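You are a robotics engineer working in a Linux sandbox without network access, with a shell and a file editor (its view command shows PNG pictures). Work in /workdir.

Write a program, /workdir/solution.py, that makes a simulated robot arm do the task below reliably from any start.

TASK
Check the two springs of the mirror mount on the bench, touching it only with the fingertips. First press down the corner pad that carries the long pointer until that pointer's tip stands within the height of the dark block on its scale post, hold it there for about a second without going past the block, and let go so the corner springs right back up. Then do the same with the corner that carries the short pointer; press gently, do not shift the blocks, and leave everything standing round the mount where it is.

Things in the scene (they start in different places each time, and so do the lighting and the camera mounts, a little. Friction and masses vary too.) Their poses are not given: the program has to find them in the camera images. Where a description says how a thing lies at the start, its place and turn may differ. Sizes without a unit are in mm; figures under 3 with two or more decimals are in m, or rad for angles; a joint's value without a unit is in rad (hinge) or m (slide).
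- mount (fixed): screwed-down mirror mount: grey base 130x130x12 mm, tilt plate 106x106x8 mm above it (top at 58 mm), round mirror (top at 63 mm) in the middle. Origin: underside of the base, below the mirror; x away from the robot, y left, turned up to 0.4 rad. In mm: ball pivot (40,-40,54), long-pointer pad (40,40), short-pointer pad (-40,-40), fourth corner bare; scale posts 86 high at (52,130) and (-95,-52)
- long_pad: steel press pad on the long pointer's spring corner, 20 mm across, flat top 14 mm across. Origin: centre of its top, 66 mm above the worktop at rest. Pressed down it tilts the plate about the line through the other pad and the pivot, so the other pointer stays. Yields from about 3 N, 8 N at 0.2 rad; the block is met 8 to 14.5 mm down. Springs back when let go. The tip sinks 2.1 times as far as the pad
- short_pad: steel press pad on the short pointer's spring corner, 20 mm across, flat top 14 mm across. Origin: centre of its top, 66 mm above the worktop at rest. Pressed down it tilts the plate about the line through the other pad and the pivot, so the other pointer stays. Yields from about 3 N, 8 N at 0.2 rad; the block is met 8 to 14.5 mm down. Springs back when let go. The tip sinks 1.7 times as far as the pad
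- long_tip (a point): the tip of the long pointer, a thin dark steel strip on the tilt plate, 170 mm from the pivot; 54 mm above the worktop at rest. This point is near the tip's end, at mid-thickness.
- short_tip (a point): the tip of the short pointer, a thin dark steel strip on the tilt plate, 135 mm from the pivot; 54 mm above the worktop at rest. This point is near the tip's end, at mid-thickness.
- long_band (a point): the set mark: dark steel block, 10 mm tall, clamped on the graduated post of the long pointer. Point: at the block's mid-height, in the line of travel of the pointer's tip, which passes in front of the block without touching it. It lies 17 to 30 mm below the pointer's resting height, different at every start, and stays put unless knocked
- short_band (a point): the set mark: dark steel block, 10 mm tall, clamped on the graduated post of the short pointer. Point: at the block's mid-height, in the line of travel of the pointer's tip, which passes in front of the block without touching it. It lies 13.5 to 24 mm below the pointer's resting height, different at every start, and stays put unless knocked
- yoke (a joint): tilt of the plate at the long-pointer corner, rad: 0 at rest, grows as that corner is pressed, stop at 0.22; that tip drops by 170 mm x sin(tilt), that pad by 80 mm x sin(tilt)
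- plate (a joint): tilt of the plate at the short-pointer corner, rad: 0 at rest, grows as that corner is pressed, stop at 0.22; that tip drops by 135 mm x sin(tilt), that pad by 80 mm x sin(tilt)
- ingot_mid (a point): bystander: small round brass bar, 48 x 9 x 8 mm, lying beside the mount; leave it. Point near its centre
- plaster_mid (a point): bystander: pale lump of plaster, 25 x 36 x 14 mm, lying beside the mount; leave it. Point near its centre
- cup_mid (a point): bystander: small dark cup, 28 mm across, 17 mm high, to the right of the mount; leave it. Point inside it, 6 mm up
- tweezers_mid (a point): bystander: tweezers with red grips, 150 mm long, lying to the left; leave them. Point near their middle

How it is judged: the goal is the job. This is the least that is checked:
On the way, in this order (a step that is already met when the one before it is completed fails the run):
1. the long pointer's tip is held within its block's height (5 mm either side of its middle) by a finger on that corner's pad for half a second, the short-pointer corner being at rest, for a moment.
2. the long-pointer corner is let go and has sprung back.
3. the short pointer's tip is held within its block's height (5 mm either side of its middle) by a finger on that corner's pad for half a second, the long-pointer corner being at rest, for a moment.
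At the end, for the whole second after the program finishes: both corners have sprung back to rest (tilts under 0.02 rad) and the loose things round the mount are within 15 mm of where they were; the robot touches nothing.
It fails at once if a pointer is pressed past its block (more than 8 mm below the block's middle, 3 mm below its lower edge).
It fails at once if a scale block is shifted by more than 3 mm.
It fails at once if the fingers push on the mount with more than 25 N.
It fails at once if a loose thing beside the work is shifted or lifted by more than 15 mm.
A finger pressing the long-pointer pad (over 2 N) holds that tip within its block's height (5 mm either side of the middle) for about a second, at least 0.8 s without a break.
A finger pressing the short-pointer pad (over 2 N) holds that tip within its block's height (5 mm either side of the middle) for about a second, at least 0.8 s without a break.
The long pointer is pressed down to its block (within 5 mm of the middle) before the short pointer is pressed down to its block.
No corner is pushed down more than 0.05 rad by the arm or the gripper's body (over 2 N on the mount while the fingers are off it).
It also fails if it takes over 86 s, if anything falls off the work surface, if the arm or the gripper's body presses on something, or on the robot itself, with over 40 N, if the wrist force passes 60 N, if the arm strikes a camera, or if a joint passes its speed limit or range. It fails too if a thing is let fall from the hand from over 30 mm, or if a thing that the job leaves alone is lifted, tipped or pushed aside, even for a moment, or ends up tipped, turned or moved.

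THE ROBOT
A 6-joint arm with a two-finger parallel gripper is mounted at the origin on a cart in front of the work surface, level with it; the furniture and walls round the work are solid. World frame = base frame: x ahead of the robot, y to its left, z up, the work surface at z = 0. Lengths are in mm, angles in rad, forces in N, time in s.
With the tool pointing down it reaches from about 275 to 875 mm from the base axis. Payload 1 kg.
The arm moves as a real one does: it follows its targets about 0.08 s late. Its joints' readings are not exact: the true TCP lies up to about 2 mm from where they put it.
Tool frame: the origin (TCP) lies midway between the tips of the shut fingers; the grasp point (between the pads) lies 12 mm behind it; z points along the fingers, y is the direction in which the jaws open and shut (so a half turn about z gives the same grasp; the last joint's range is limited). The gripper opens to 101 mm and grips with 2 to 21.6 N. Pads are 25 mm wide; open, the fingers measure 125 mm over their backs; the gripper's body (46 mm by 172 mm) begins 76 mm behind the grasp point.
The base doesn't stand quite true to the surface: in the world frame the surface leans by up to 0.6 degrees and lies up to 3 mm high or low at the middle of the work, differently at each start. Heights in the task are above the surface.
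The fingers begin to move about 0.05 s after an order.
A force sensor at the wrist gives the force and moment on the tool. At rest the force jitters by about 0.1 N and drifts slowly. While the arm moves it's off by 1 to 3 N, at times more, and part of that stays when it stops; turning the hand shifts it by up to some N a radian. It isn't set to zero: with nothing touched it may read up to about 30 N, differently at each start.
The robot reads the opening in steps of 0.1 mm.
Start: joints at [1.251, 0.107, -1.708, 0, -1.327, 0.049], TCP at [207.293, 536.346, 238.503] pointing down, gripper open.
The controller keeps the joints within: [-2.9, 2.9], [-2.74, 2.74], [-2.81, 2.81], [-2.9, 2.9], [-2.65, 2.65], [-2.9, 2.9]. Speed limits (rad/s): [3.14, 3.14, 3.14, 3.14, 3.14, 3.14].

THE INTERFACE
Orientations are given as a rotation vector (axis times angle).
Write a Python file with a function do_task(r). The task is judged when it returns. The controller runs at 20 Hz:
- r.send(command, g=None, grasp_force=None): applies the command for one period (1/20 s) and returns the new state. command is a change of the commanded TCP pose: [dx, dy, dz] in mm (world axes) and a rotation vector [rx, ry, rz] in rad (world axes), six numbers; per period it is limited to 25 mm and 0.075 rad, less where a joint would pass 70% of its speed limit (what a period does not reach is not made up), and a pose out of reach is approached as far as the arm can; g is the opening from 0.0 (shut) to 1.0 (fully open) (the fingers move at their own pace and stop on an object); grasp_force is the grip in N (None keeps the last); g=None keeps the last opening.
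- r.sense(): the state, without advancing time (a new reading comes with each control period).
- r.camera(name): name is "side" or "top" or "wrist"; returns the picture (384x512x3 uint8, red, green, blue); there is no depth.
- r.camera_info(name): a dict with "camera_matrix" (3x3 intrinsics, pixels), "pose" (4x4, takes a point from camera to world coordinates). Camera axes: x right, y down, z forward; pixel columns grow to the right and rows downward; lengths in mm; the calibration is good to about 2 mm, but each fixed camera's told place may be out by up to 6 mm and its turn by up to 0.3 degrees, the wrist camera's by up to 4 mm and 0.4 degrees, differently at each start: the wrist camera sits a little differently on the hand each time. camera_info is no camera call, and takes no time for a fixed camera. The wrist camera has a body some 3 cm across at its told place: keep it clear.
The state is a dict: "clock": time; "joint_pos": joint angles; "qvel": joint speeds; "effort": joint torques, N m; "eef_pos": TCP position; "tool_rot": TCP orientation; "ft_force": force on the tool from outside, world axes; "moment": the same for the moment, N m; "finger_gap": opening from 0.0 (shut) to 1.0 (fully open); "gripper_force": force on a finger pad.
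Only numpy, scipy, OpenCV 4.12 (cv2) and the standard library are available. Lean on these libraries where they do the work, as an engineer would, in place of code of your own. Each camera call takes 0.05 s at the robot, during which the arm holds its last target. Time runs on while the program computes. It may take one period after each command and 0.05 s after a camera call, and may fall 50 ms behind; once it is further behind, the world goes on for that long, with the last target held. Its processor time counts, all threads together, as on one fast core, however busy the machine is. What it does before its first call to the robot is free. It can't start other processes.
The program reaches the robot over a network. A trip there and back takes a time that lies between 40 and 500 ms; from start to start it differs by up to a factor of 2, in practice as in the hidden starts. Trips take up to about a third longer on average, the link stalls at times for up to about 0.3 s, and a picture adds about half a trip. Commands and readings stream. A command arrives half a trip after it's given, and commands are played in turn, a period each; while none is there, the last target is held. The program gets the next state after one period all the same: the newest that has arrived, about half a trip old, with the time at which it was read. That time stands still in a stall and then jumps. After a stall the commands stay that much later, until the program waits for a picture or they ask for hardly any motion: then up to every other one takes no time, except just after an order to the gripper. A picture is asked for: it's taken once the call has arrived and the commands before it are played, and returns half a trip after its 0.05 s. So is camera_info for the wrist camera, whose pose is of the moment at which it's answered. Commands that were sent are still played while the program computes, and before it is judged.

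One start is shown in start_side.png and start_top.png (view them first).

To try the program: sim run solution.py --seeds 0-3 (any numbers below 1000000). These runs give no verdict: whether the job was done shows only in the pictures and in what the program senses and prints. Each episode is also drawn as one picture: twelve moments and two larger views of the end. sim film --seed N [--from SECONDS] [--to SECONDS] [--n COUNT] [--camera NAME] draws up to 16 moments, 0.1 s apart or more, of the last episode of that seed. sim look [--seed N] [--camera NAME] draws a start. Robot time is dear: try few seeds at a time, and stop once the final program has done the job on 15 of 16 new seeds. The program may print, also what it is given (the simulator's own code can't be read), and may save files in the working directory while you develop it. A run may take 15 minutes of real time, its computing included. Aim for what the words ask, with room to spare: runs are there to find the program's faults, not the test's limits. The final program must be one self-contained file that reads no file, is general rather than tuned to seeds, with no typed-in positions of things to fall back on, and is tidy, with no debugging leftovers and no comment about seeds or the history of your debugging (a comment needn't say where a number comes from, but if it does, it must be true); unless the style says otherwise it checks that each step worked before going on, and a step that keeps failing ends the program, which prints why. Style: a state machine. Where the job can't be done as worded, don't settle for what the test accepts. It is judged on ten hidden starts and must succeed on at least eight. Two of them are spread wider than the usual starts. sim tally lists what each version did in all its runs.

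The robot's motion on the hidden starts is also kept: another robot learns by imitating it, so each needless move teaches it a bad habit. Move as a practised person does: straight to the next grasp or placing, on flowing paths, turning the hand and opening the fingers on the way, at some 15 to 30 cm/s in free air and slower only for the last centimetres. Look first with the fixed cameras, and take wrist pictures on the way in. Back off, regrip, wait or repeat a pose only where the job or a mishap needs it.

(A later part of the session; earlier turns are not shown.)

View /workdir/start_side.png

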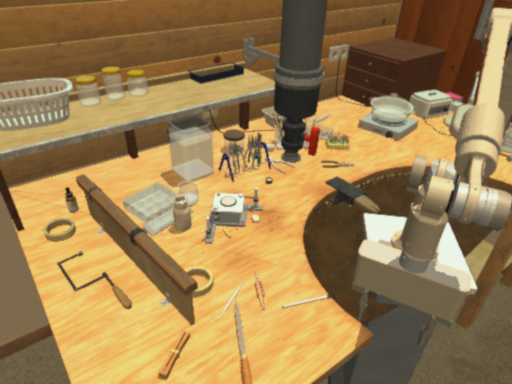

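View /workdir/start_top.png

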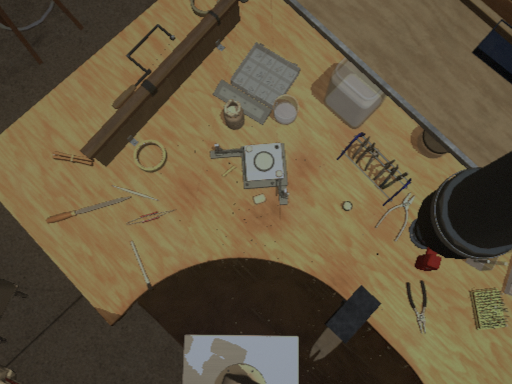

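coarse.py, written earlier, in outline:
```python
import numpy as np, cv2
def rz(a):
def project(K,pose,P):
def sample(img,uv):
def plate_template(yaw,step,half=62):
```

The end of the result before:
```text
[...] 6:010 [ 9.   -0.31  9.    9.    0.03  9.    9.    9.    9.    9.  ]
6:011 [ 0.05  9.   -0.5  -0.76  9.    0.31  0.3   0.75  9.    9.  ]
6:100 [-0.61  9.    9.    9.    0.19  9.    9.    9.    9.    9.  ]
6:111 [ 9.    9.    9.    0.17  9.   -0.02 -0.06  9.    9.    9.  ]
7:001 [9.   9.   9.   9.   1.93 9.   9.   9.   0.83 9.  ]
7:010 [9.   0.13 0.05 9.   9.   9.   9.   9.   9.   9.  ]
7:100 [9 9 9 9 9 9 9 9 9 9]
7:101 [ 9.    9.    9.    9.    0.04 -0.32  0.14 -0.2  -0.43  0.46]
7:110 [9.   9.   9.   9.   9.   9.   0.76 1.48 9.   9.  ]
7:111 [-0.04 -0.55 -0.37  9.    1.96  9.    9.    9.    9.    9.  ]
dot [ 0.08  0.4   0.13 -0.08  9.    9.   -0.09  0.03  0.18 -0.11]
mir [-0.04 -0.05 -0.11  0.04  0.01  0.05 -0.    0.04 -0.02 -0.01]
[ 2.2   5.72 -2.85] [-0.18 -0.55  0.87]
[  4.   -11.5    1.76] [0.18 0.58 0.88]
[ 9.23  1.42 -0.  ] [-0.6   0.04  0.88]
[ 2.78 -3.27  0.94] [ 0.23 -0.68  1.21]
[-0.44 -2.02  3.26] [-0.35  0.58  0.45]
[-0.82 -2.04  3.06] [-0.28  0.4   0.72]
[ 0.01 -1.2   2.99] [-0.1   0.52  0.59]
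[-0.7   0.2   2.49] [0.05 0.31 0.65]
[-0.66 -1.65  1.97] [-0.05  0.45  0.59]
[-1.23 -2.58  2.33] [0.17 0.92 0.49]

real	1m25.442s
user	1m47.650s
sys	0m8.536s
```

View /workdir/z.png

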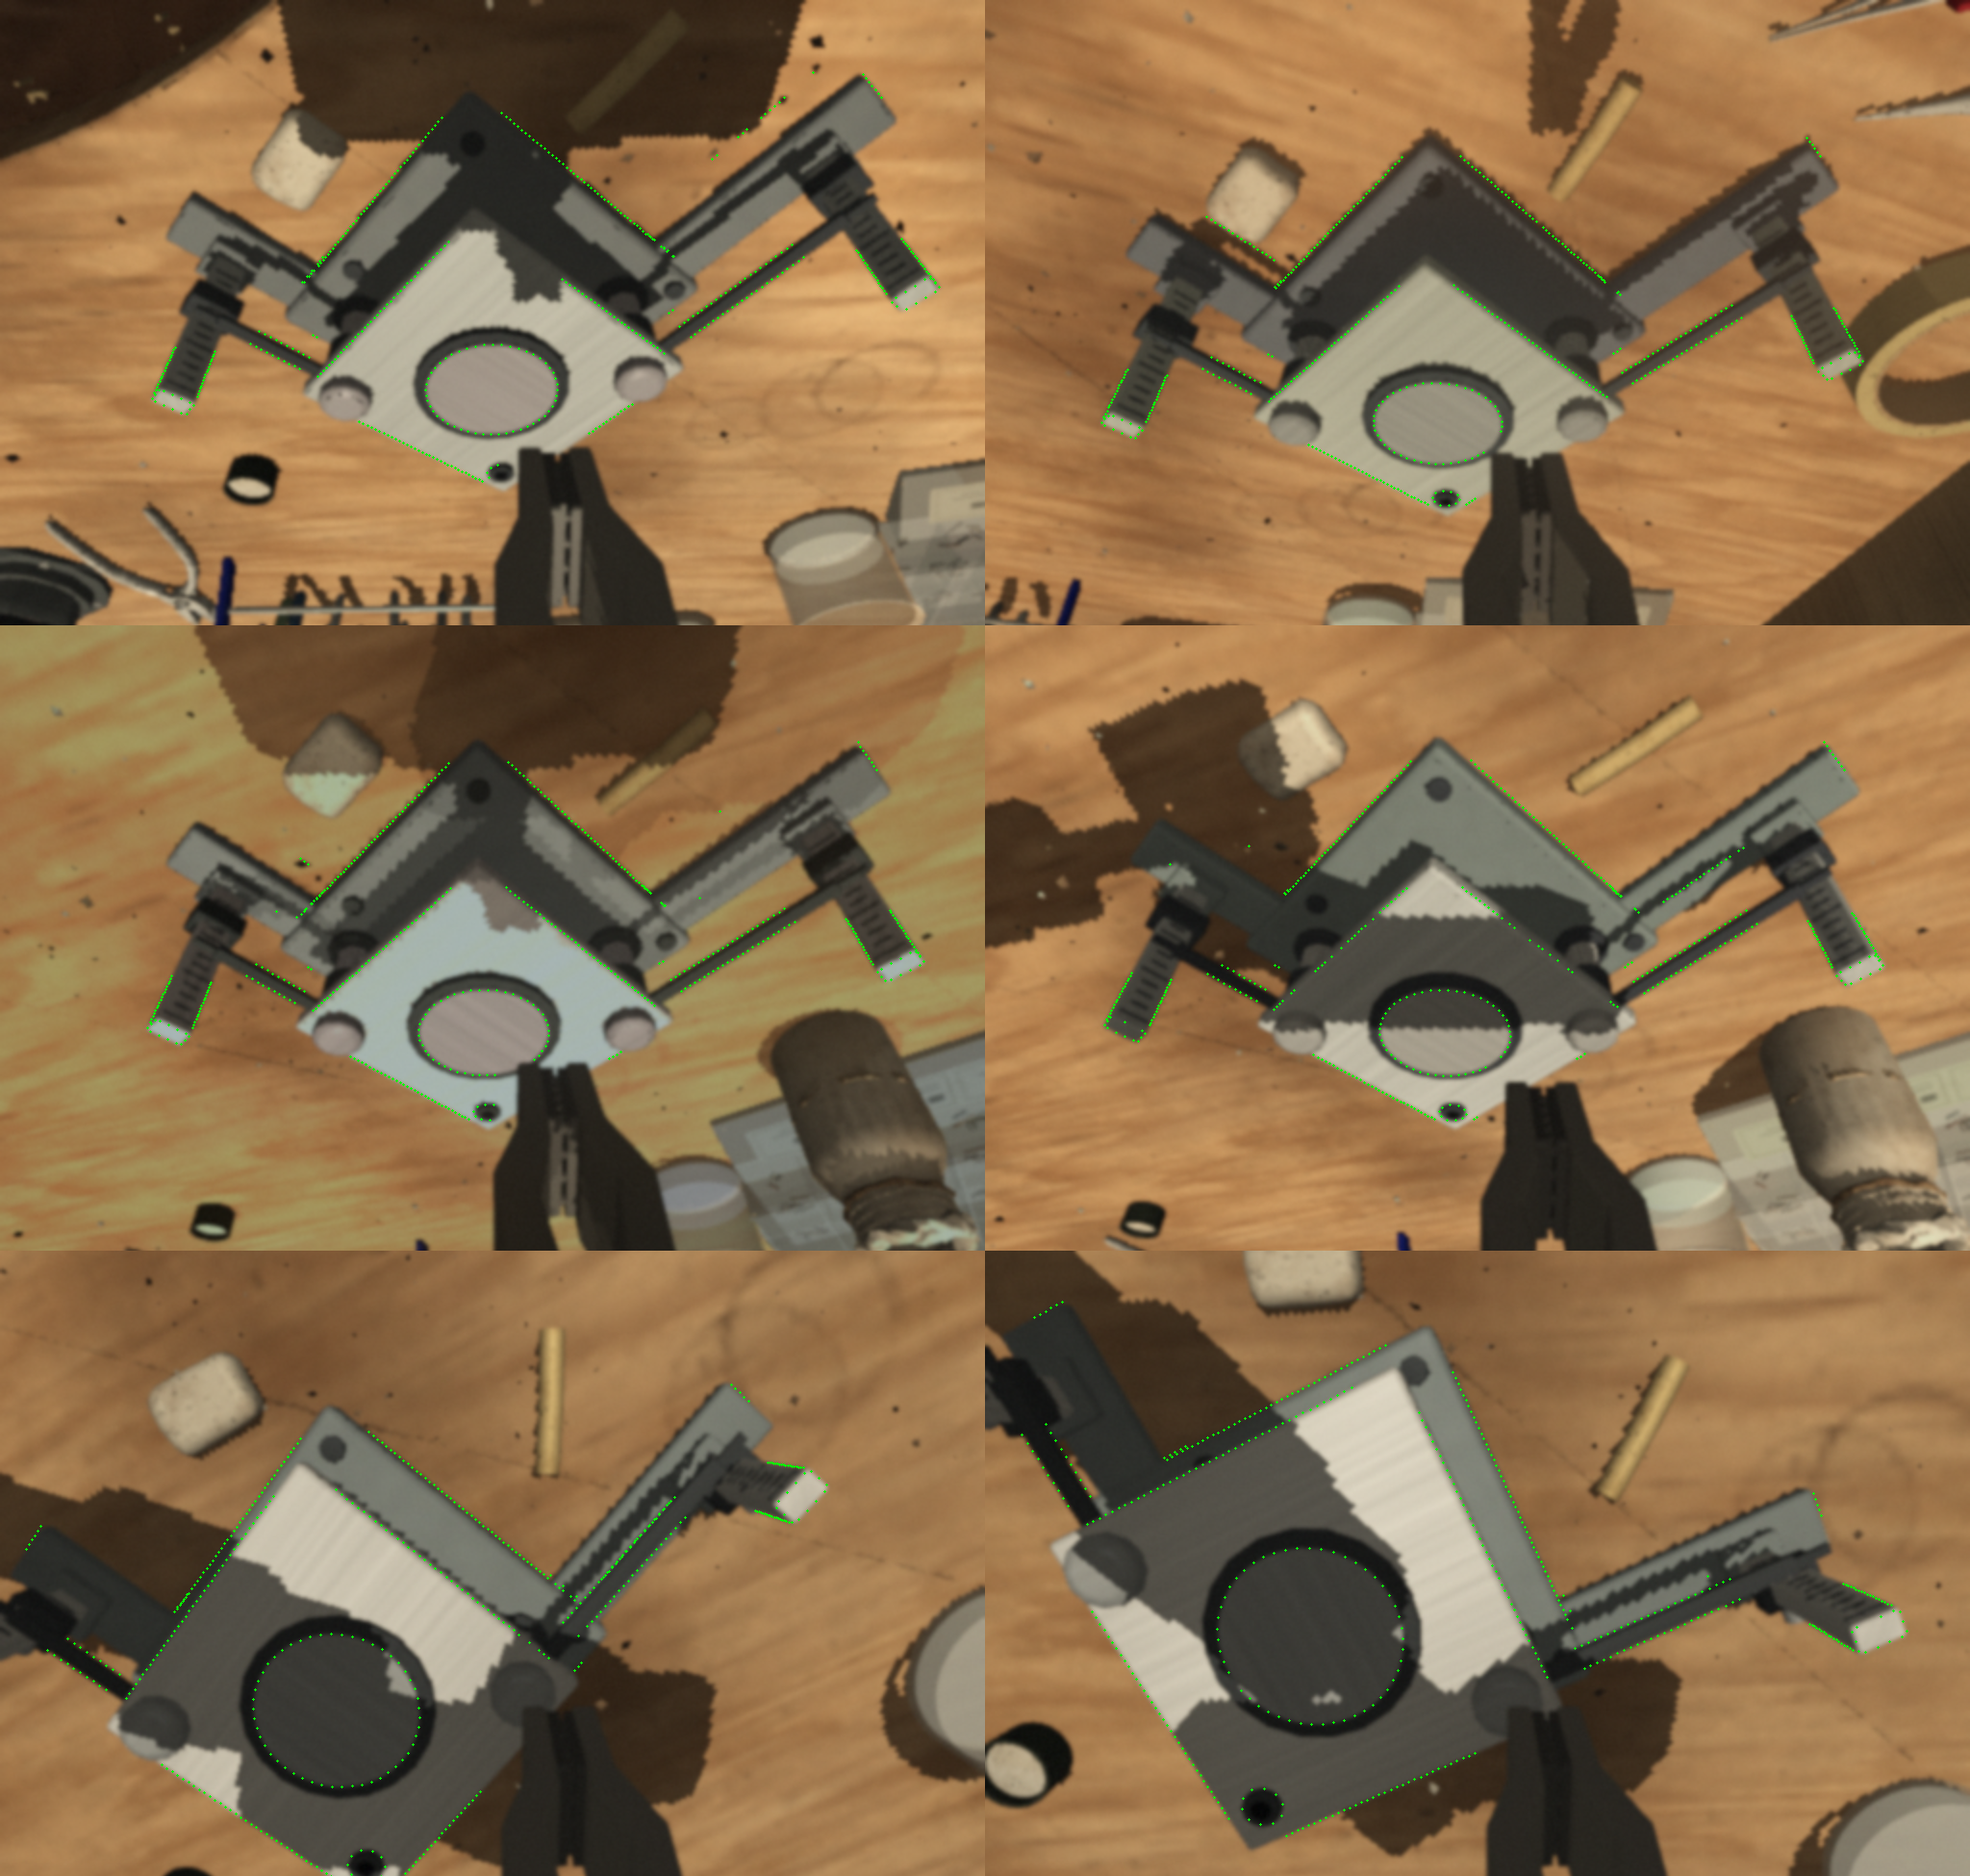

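```bash
cd /workdir; sed -i "s/^D=dict.*/D=dict(ph=52.75,pz=57,mr=25,mz=63,pw=5.8,pd=3.3,ptz=86,sw=3,st=1,bh=64.7,bz=10.6,b0=0,a0=37,a1=62,az=6.5,al=157.5,asl=121,dr=6.1,dz=59.5,po=52)/; s/'dz','pz'\]/'dz','pz','ptz','po','b0']/" ba.py; python3 ba.py | tail -62
cat > rect.py <<'E'
import pickle,cv2,numpy as np
from coarse import *
V=pickle.load(open('V.pkl','rb'));I=[]
for im,K,pose,_ in V[:6]:
  row=[]
  for c,u in(((46,130),(0,1)),((-95,-46),(1,0))):
    z=np.arange(70,5,-.125);s=np.arange(-16,16,.125);Z,S=np.meshgrid(z,s,indexing='ij')
    a=cv2.remap(im,*[project(K,pose,np.dstack([c[0]+S*u[0],c[1]+S*u[1],Z]))[...,k].astype(np.float32) for k in(0,1)],cv2.INTER_CUBIC)
    a=(255*np.clip(a/160,0,1)**.6).astype(np.uint8)[:,:,::-1].copy()
    for h in range(10,70,5): a[int((70-h)*8),:(30 if h%10==0 else 12)]=(0,255,0)
    for h in (-10,-5,0,5,10): a[-20:,int((16+h)*8)]=(0,255,0)
    row.append(a)
  I.append(np.vstack(row))
cv2.imwrite('z.png',np.hstack(I))
E
python3 rect.py
```

View /workdir/z.png

```text
{'ph': 52.72, 'mr': 24.99, 'pw': 5.74, 'pd': 3.63, 'sw': 3.16, 'st': 0.7, 'bh': 64.76, 'bz': 10.41, 'a0': 36.56, 'a1': 62.34, 'az': 5.32, 'al': 157.95, 'asl': 120.84, 'dr': 6.09, 'dz': 59.12, 'pz': 56.49, 'ptz': 85.43, 'po': 52.14, 'b0': -0.44} [0.25 0.46 0.25 0.36 0.36 0.29 0.24 0.32 0.22 0.35]
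{'ph': 52.72, 'mr': 25.0, 'pw': 5.72, 'pd': 3.72, 'sw': 3.14, 'st': 0.71, 'bh': 64.9, 'bz': 9.78, 'a0': 36.22, 'a1': 61.7, 'az': 5.75, 'al': 157.98, 'asl': 120.79, 'dr': 6.13, 'dz': 59.05, 'pz': 56.43, 'ptz': 85.53, 'po': 52.05, 'b0': -0.1} [0.25 0.44 0.26 0.4  0.34 0.27 0.22 0.32 0.18 0.33]
{'ph': 52.71, 'mr': 25.0, 'pw': 5.73, 'pd': 3.69, 'sw': 3.11, 'st': 0.75, 'bh': 64.86, 'bz': 9.88, 'a0': 36.22, 'a1': 61.86, 'az': 5.5, 'al': 157.86, 'asl': 120.73, 'dr': 6.13, 'dz': 59.19, 'pz': 56.54, 'ptz': 85.47, 'po': 52.06, 'b0': 0.06} [0.22 0.37 0.25 0.37 0.33 0.25 0.21 0.28 0.18 0.32]
{'ph': 52.75, 'mr': 25.01, 'pw': 5.76, 'pd': 3.66, 'sw': 3.02, 'st': 0.88, 'bh': 64.86, 'bz': 10.03, 'a0': 35.97, 'a1': 60.75, 'az': 5.79, 'al': 157.69, 'asl': 120.54, 'dr': 6.15, 'dz': 59.41, 'pz': 56.76, 'ptz': 85.48, 'po': 51.99, 'b0': 1.02} [0.16 0.29 0.21 0.25 0.29 0.21 0.18 0.24 0.18 0.26]
{'ph': 52.76, 'mr': 25.01, 'pw': 5.76, 'pd': 3.66, 'sw': 3.0, 'st': 0.9, 'bh': 64.82, 'bz': 10.19, 'a0': 35.94, 'a1': 60.57, 'az': 5.91, 'al': 157.63, 'asl': 120.46, 'dr': 6.17, 'dz': 59.52, 'pz': 56.83, 'ptz': 85.49, 'po': 51.94, 'b0': 1.21} [0.16 0.25 0.19 0.22 0.23 0.2  0.18 0.24 0.18 0.23]
{'ph': 52.76, 'mr': 25.01, 'pw': 5.76, 'pd': 3.67, 'sw': 3.0, 'st': 0.91, 'bh': 64.81, 'bz': 10.23, 'a0': 35.9, 'a1': 60.54, 'az': 5.93, 'al': 157.6, 'asl': 120.43, 'dr': 6.18, 'dz': 59.58, 'pz': 56.86, 'ptz': 85.47, 'po': 51.94, 'b0': 1.34} [0.16 0.23 0.2  0.2  0.22 0.19 0.18 0.24 0.18 0.22]
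{'ph': 52.76, 'mr': 25.02, 'pw': 5.76, 'pd': 3.66, 'sw': 2.98, 'st': 0.93, 'bh': 64.79, 'bz': 10.27, 'a0': 35.9, 'a1': 60.56, 'az': 5.91, 'al': 157.6, 'asl': 120.42, 'dr': 6.19, 'dz': 59.6, 'pz': 56.87, 'ptz': 85.49, 'po': 51.91, 'b0': 1.37} [0.17 0.23 0.2  0.2  0.21 0.18 0.18 0.24 0.17 0.22]
{'ph': 52.76, 'mr': 25.02, 'pw': 5.76, 'pd': 3.66, 'sw': 2.97, 'st': 0.94, 'bh': 64.79, 'bz': 10.26, 'a0': 35.9, 'a1': 60.58, 'az': 5.9, 'al': 157.58, 'asl': 120.42, 'dr': 6.19, 'dz': 59.61, 'pz': 56.88, 'ptz': 85.48, 'po': 51.91, 'b0': 1.38} [0.16 0.23 0.21 0.2  0.21 0.19 0.18 0.23 0.17 0.22]
0:001 [ 0.16  0.62  0.21 -0.08  0.03 -0.15 -0.02 -0.22  9.   -0.15]
0:011 [-0.08  0.2  -0.2  -0.49 -1.01  0.14 -0.04  0.46  0.24  0.4 ]
0:101 [-0.05  0.1  -0.13 -0.68 -0.23 -0.02 -0.09 -0.11 -0.04  0.36]
0:111 [ 0.18  0.54  0.39 -0.07  9.    9.    0.05  0.01  0.02  0.01]
1:001 [ 9.    9.    9.    9.    9.    9.    9.    9.   -0.47  9.  ]
1:010 [ 0.25  0.29  0.28  0.39  0.4   0.05 -0.22 -0.25  9.    9.  ]
1:011 [ 9.    9.    9.    9.    9.    9.    9.    9.    0.03 -0.11]
1:100 [ 0.17 -0.58 -0.05  0.15 -0.15  9.    9.    9.    0.   -0.21]
1:101 [9.   9.   9.   9.   9.   0.3  0.18 0.03 9.   9.  ]
1:111 [ 0.29  0.5   9.    0.03  9.    0.2  -0.08  9.    9.    9.  ]
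2:001 [ 0.54 -0.27 -0.48 -0.66  0.21  0.   -0.25 -0.26  9.    9.  ]
2:011 [ 1.06 -0.16  0.08 -0.55  9.    0.55 -0.09 -0.1   9.    9.  ]
2:101 [-0.22 -0.7  -0.35 -0.02  9.   -0.03 -0.24 -0.33  9.    9.  ]
2:111 [0.32 0.03 0.51 0.69 0.2  0.27 0.17 0.18 9.   9.  ]
2:200 [ 0.14  0.01  0.29 -0.01 -0.23  9.    9.    9.    9.    9.  ]
2:201 [9.   9.   9.   9.   9.   0.19 0.3  0.36 9.   9.  ]
2:210 [ 9.    9.    9.    9.    9.   -1.29 -0.1  -0.24  9.    9.  ]
2:211 [-0.13  0.15 -0.19 -0.21  0.12  9.    9.    9.    9.    9.  ]
3:001 [ 0.47  0.13  0.38  0.4   0.31  0.27  9.    9.    0.13 -0.05]
3:011 [-0.09 -0.46 -0.51  9.   -0.37  9.    9.    9.    9.    9.  ]
3:101 [ 0.38 -0.04  0.09 -0.87 -0.03  9.    9.    9.   -0.32 -0.3 ]
3:111 [-0.04 -0.11 -0.07  0.36 -0.35  9.    9.    9.    0.56  1.3 ]
3:200 [-0.05  0.11 -0.07  0.15  9.    9.    9.    9.    9.    9.  ]
3:201 [ 9.    9.    9.    9.   -0.02 -0.22  9.    9.    0.31  0.08]
3:210 [ 9.    9.    9.    9.   -0.4   0.18  9.    9.    9.   -0.01]
3:211 [-0.02 -0.21 -0.18 -0.13  9.    9.    9.    9.   -0.6   9.  ]
4:100 [ 0.11 -0.1   0.11  0.12  9.   -0.88 -0.07  0.03  0.04  0.05]
4:111 [ 0.1   0.05  0.25  0.16  9.    0.26 -0.12  0.07  0.11  0.  ]
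5:001 [-0.01  0.04  0.09  0.09  0.03 -0.19 -0.01 -0.11 -0.24 -0.36]
5:010 [ 0.03 -0.13  0.01  0.13  0.02  0.13  0.41  0.31  1.42  1.78]
6:000 [9.   9.   9.   9.   9.   9.   9.   0.41 0.36 1.48]
6:001 [ 0.23  9.    9.   -0.46  9.    9.    9.    9.    9.    9.  ]
6:010 [ 9.   -0.37  9.    9.   -0.01  9.    9.    9.    9.    9.  ]
6:011 [ 0.08  9.   -0.07 -0.32  9.    0.02  0.07  0.23  9.    9.  ]
6:100 [-0.27  0.17 -0.54 -0.06  0.22  0.06  0.08  0.09 -0.06  0.3 ]
6:111 [ 0.13  0.33  0.44 -0.05 -0.25 -0.18 -0.28  9.   -0.22 -0.01]
7:001 [ 0.12  0.4   0.07 -0.06 -0.07 -0.44  0.23 -0.23 -0.78  9.  ]
7:010 [ 0.01 -1.27 -0.15 -0.05  0.   -0.08  0.34  0.64 -0.02  0.22]
7:100 [-0.15  0.09 -0.08 -0.2   9.    9.    9.    9.    9.    9.  ]
7:101 [ 9.    9.    9.    9.    0.1  -0.11  0.26  0.02 -0.06  0.48]
7:110 [9 9 9 9 9 9 9 9 9 9]
7:111 [ 9.    9.   -0.77  9.    1.76  9.    9.    9.    9.   -0.47]
dot [-0.01  0.34  0.32  0.    9.    9.   -0.07 -0.08  0.11  0.02]
mir [-0.03 -0.05 -0.07  0.05  0.03  0.07 -0.01  0.01 -0.03 -0.08]
[ 1.91  5.85 -2.8 ] [-0.11 -0.34  0.81]
[  3.96 -11.4    1.78] [0.25 0.59 0.89]
[8.86 1.69 0.01] [-0.43  0.27  0.88]
[ 2.39 -3.03  1.01] [ 0.38 -0.4   1.2 ]
[-0.43 -1.62  3.52] [-0.09  0.52  0.53]
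[-0.96 -1.8   3.13] [-0.1   0.59  0.69]
[ 0.03 -1.2   3.  ] [-0.1   0.5   0.59]
[-0.69  0.12  2.5 ] [-0.03  0.32  0.64]
[-0.72 -1.63  1.99] [-0.01  0.5   0.59]
[-1.16 -2.66  2.37] [0.14 0.84 0.52]
```

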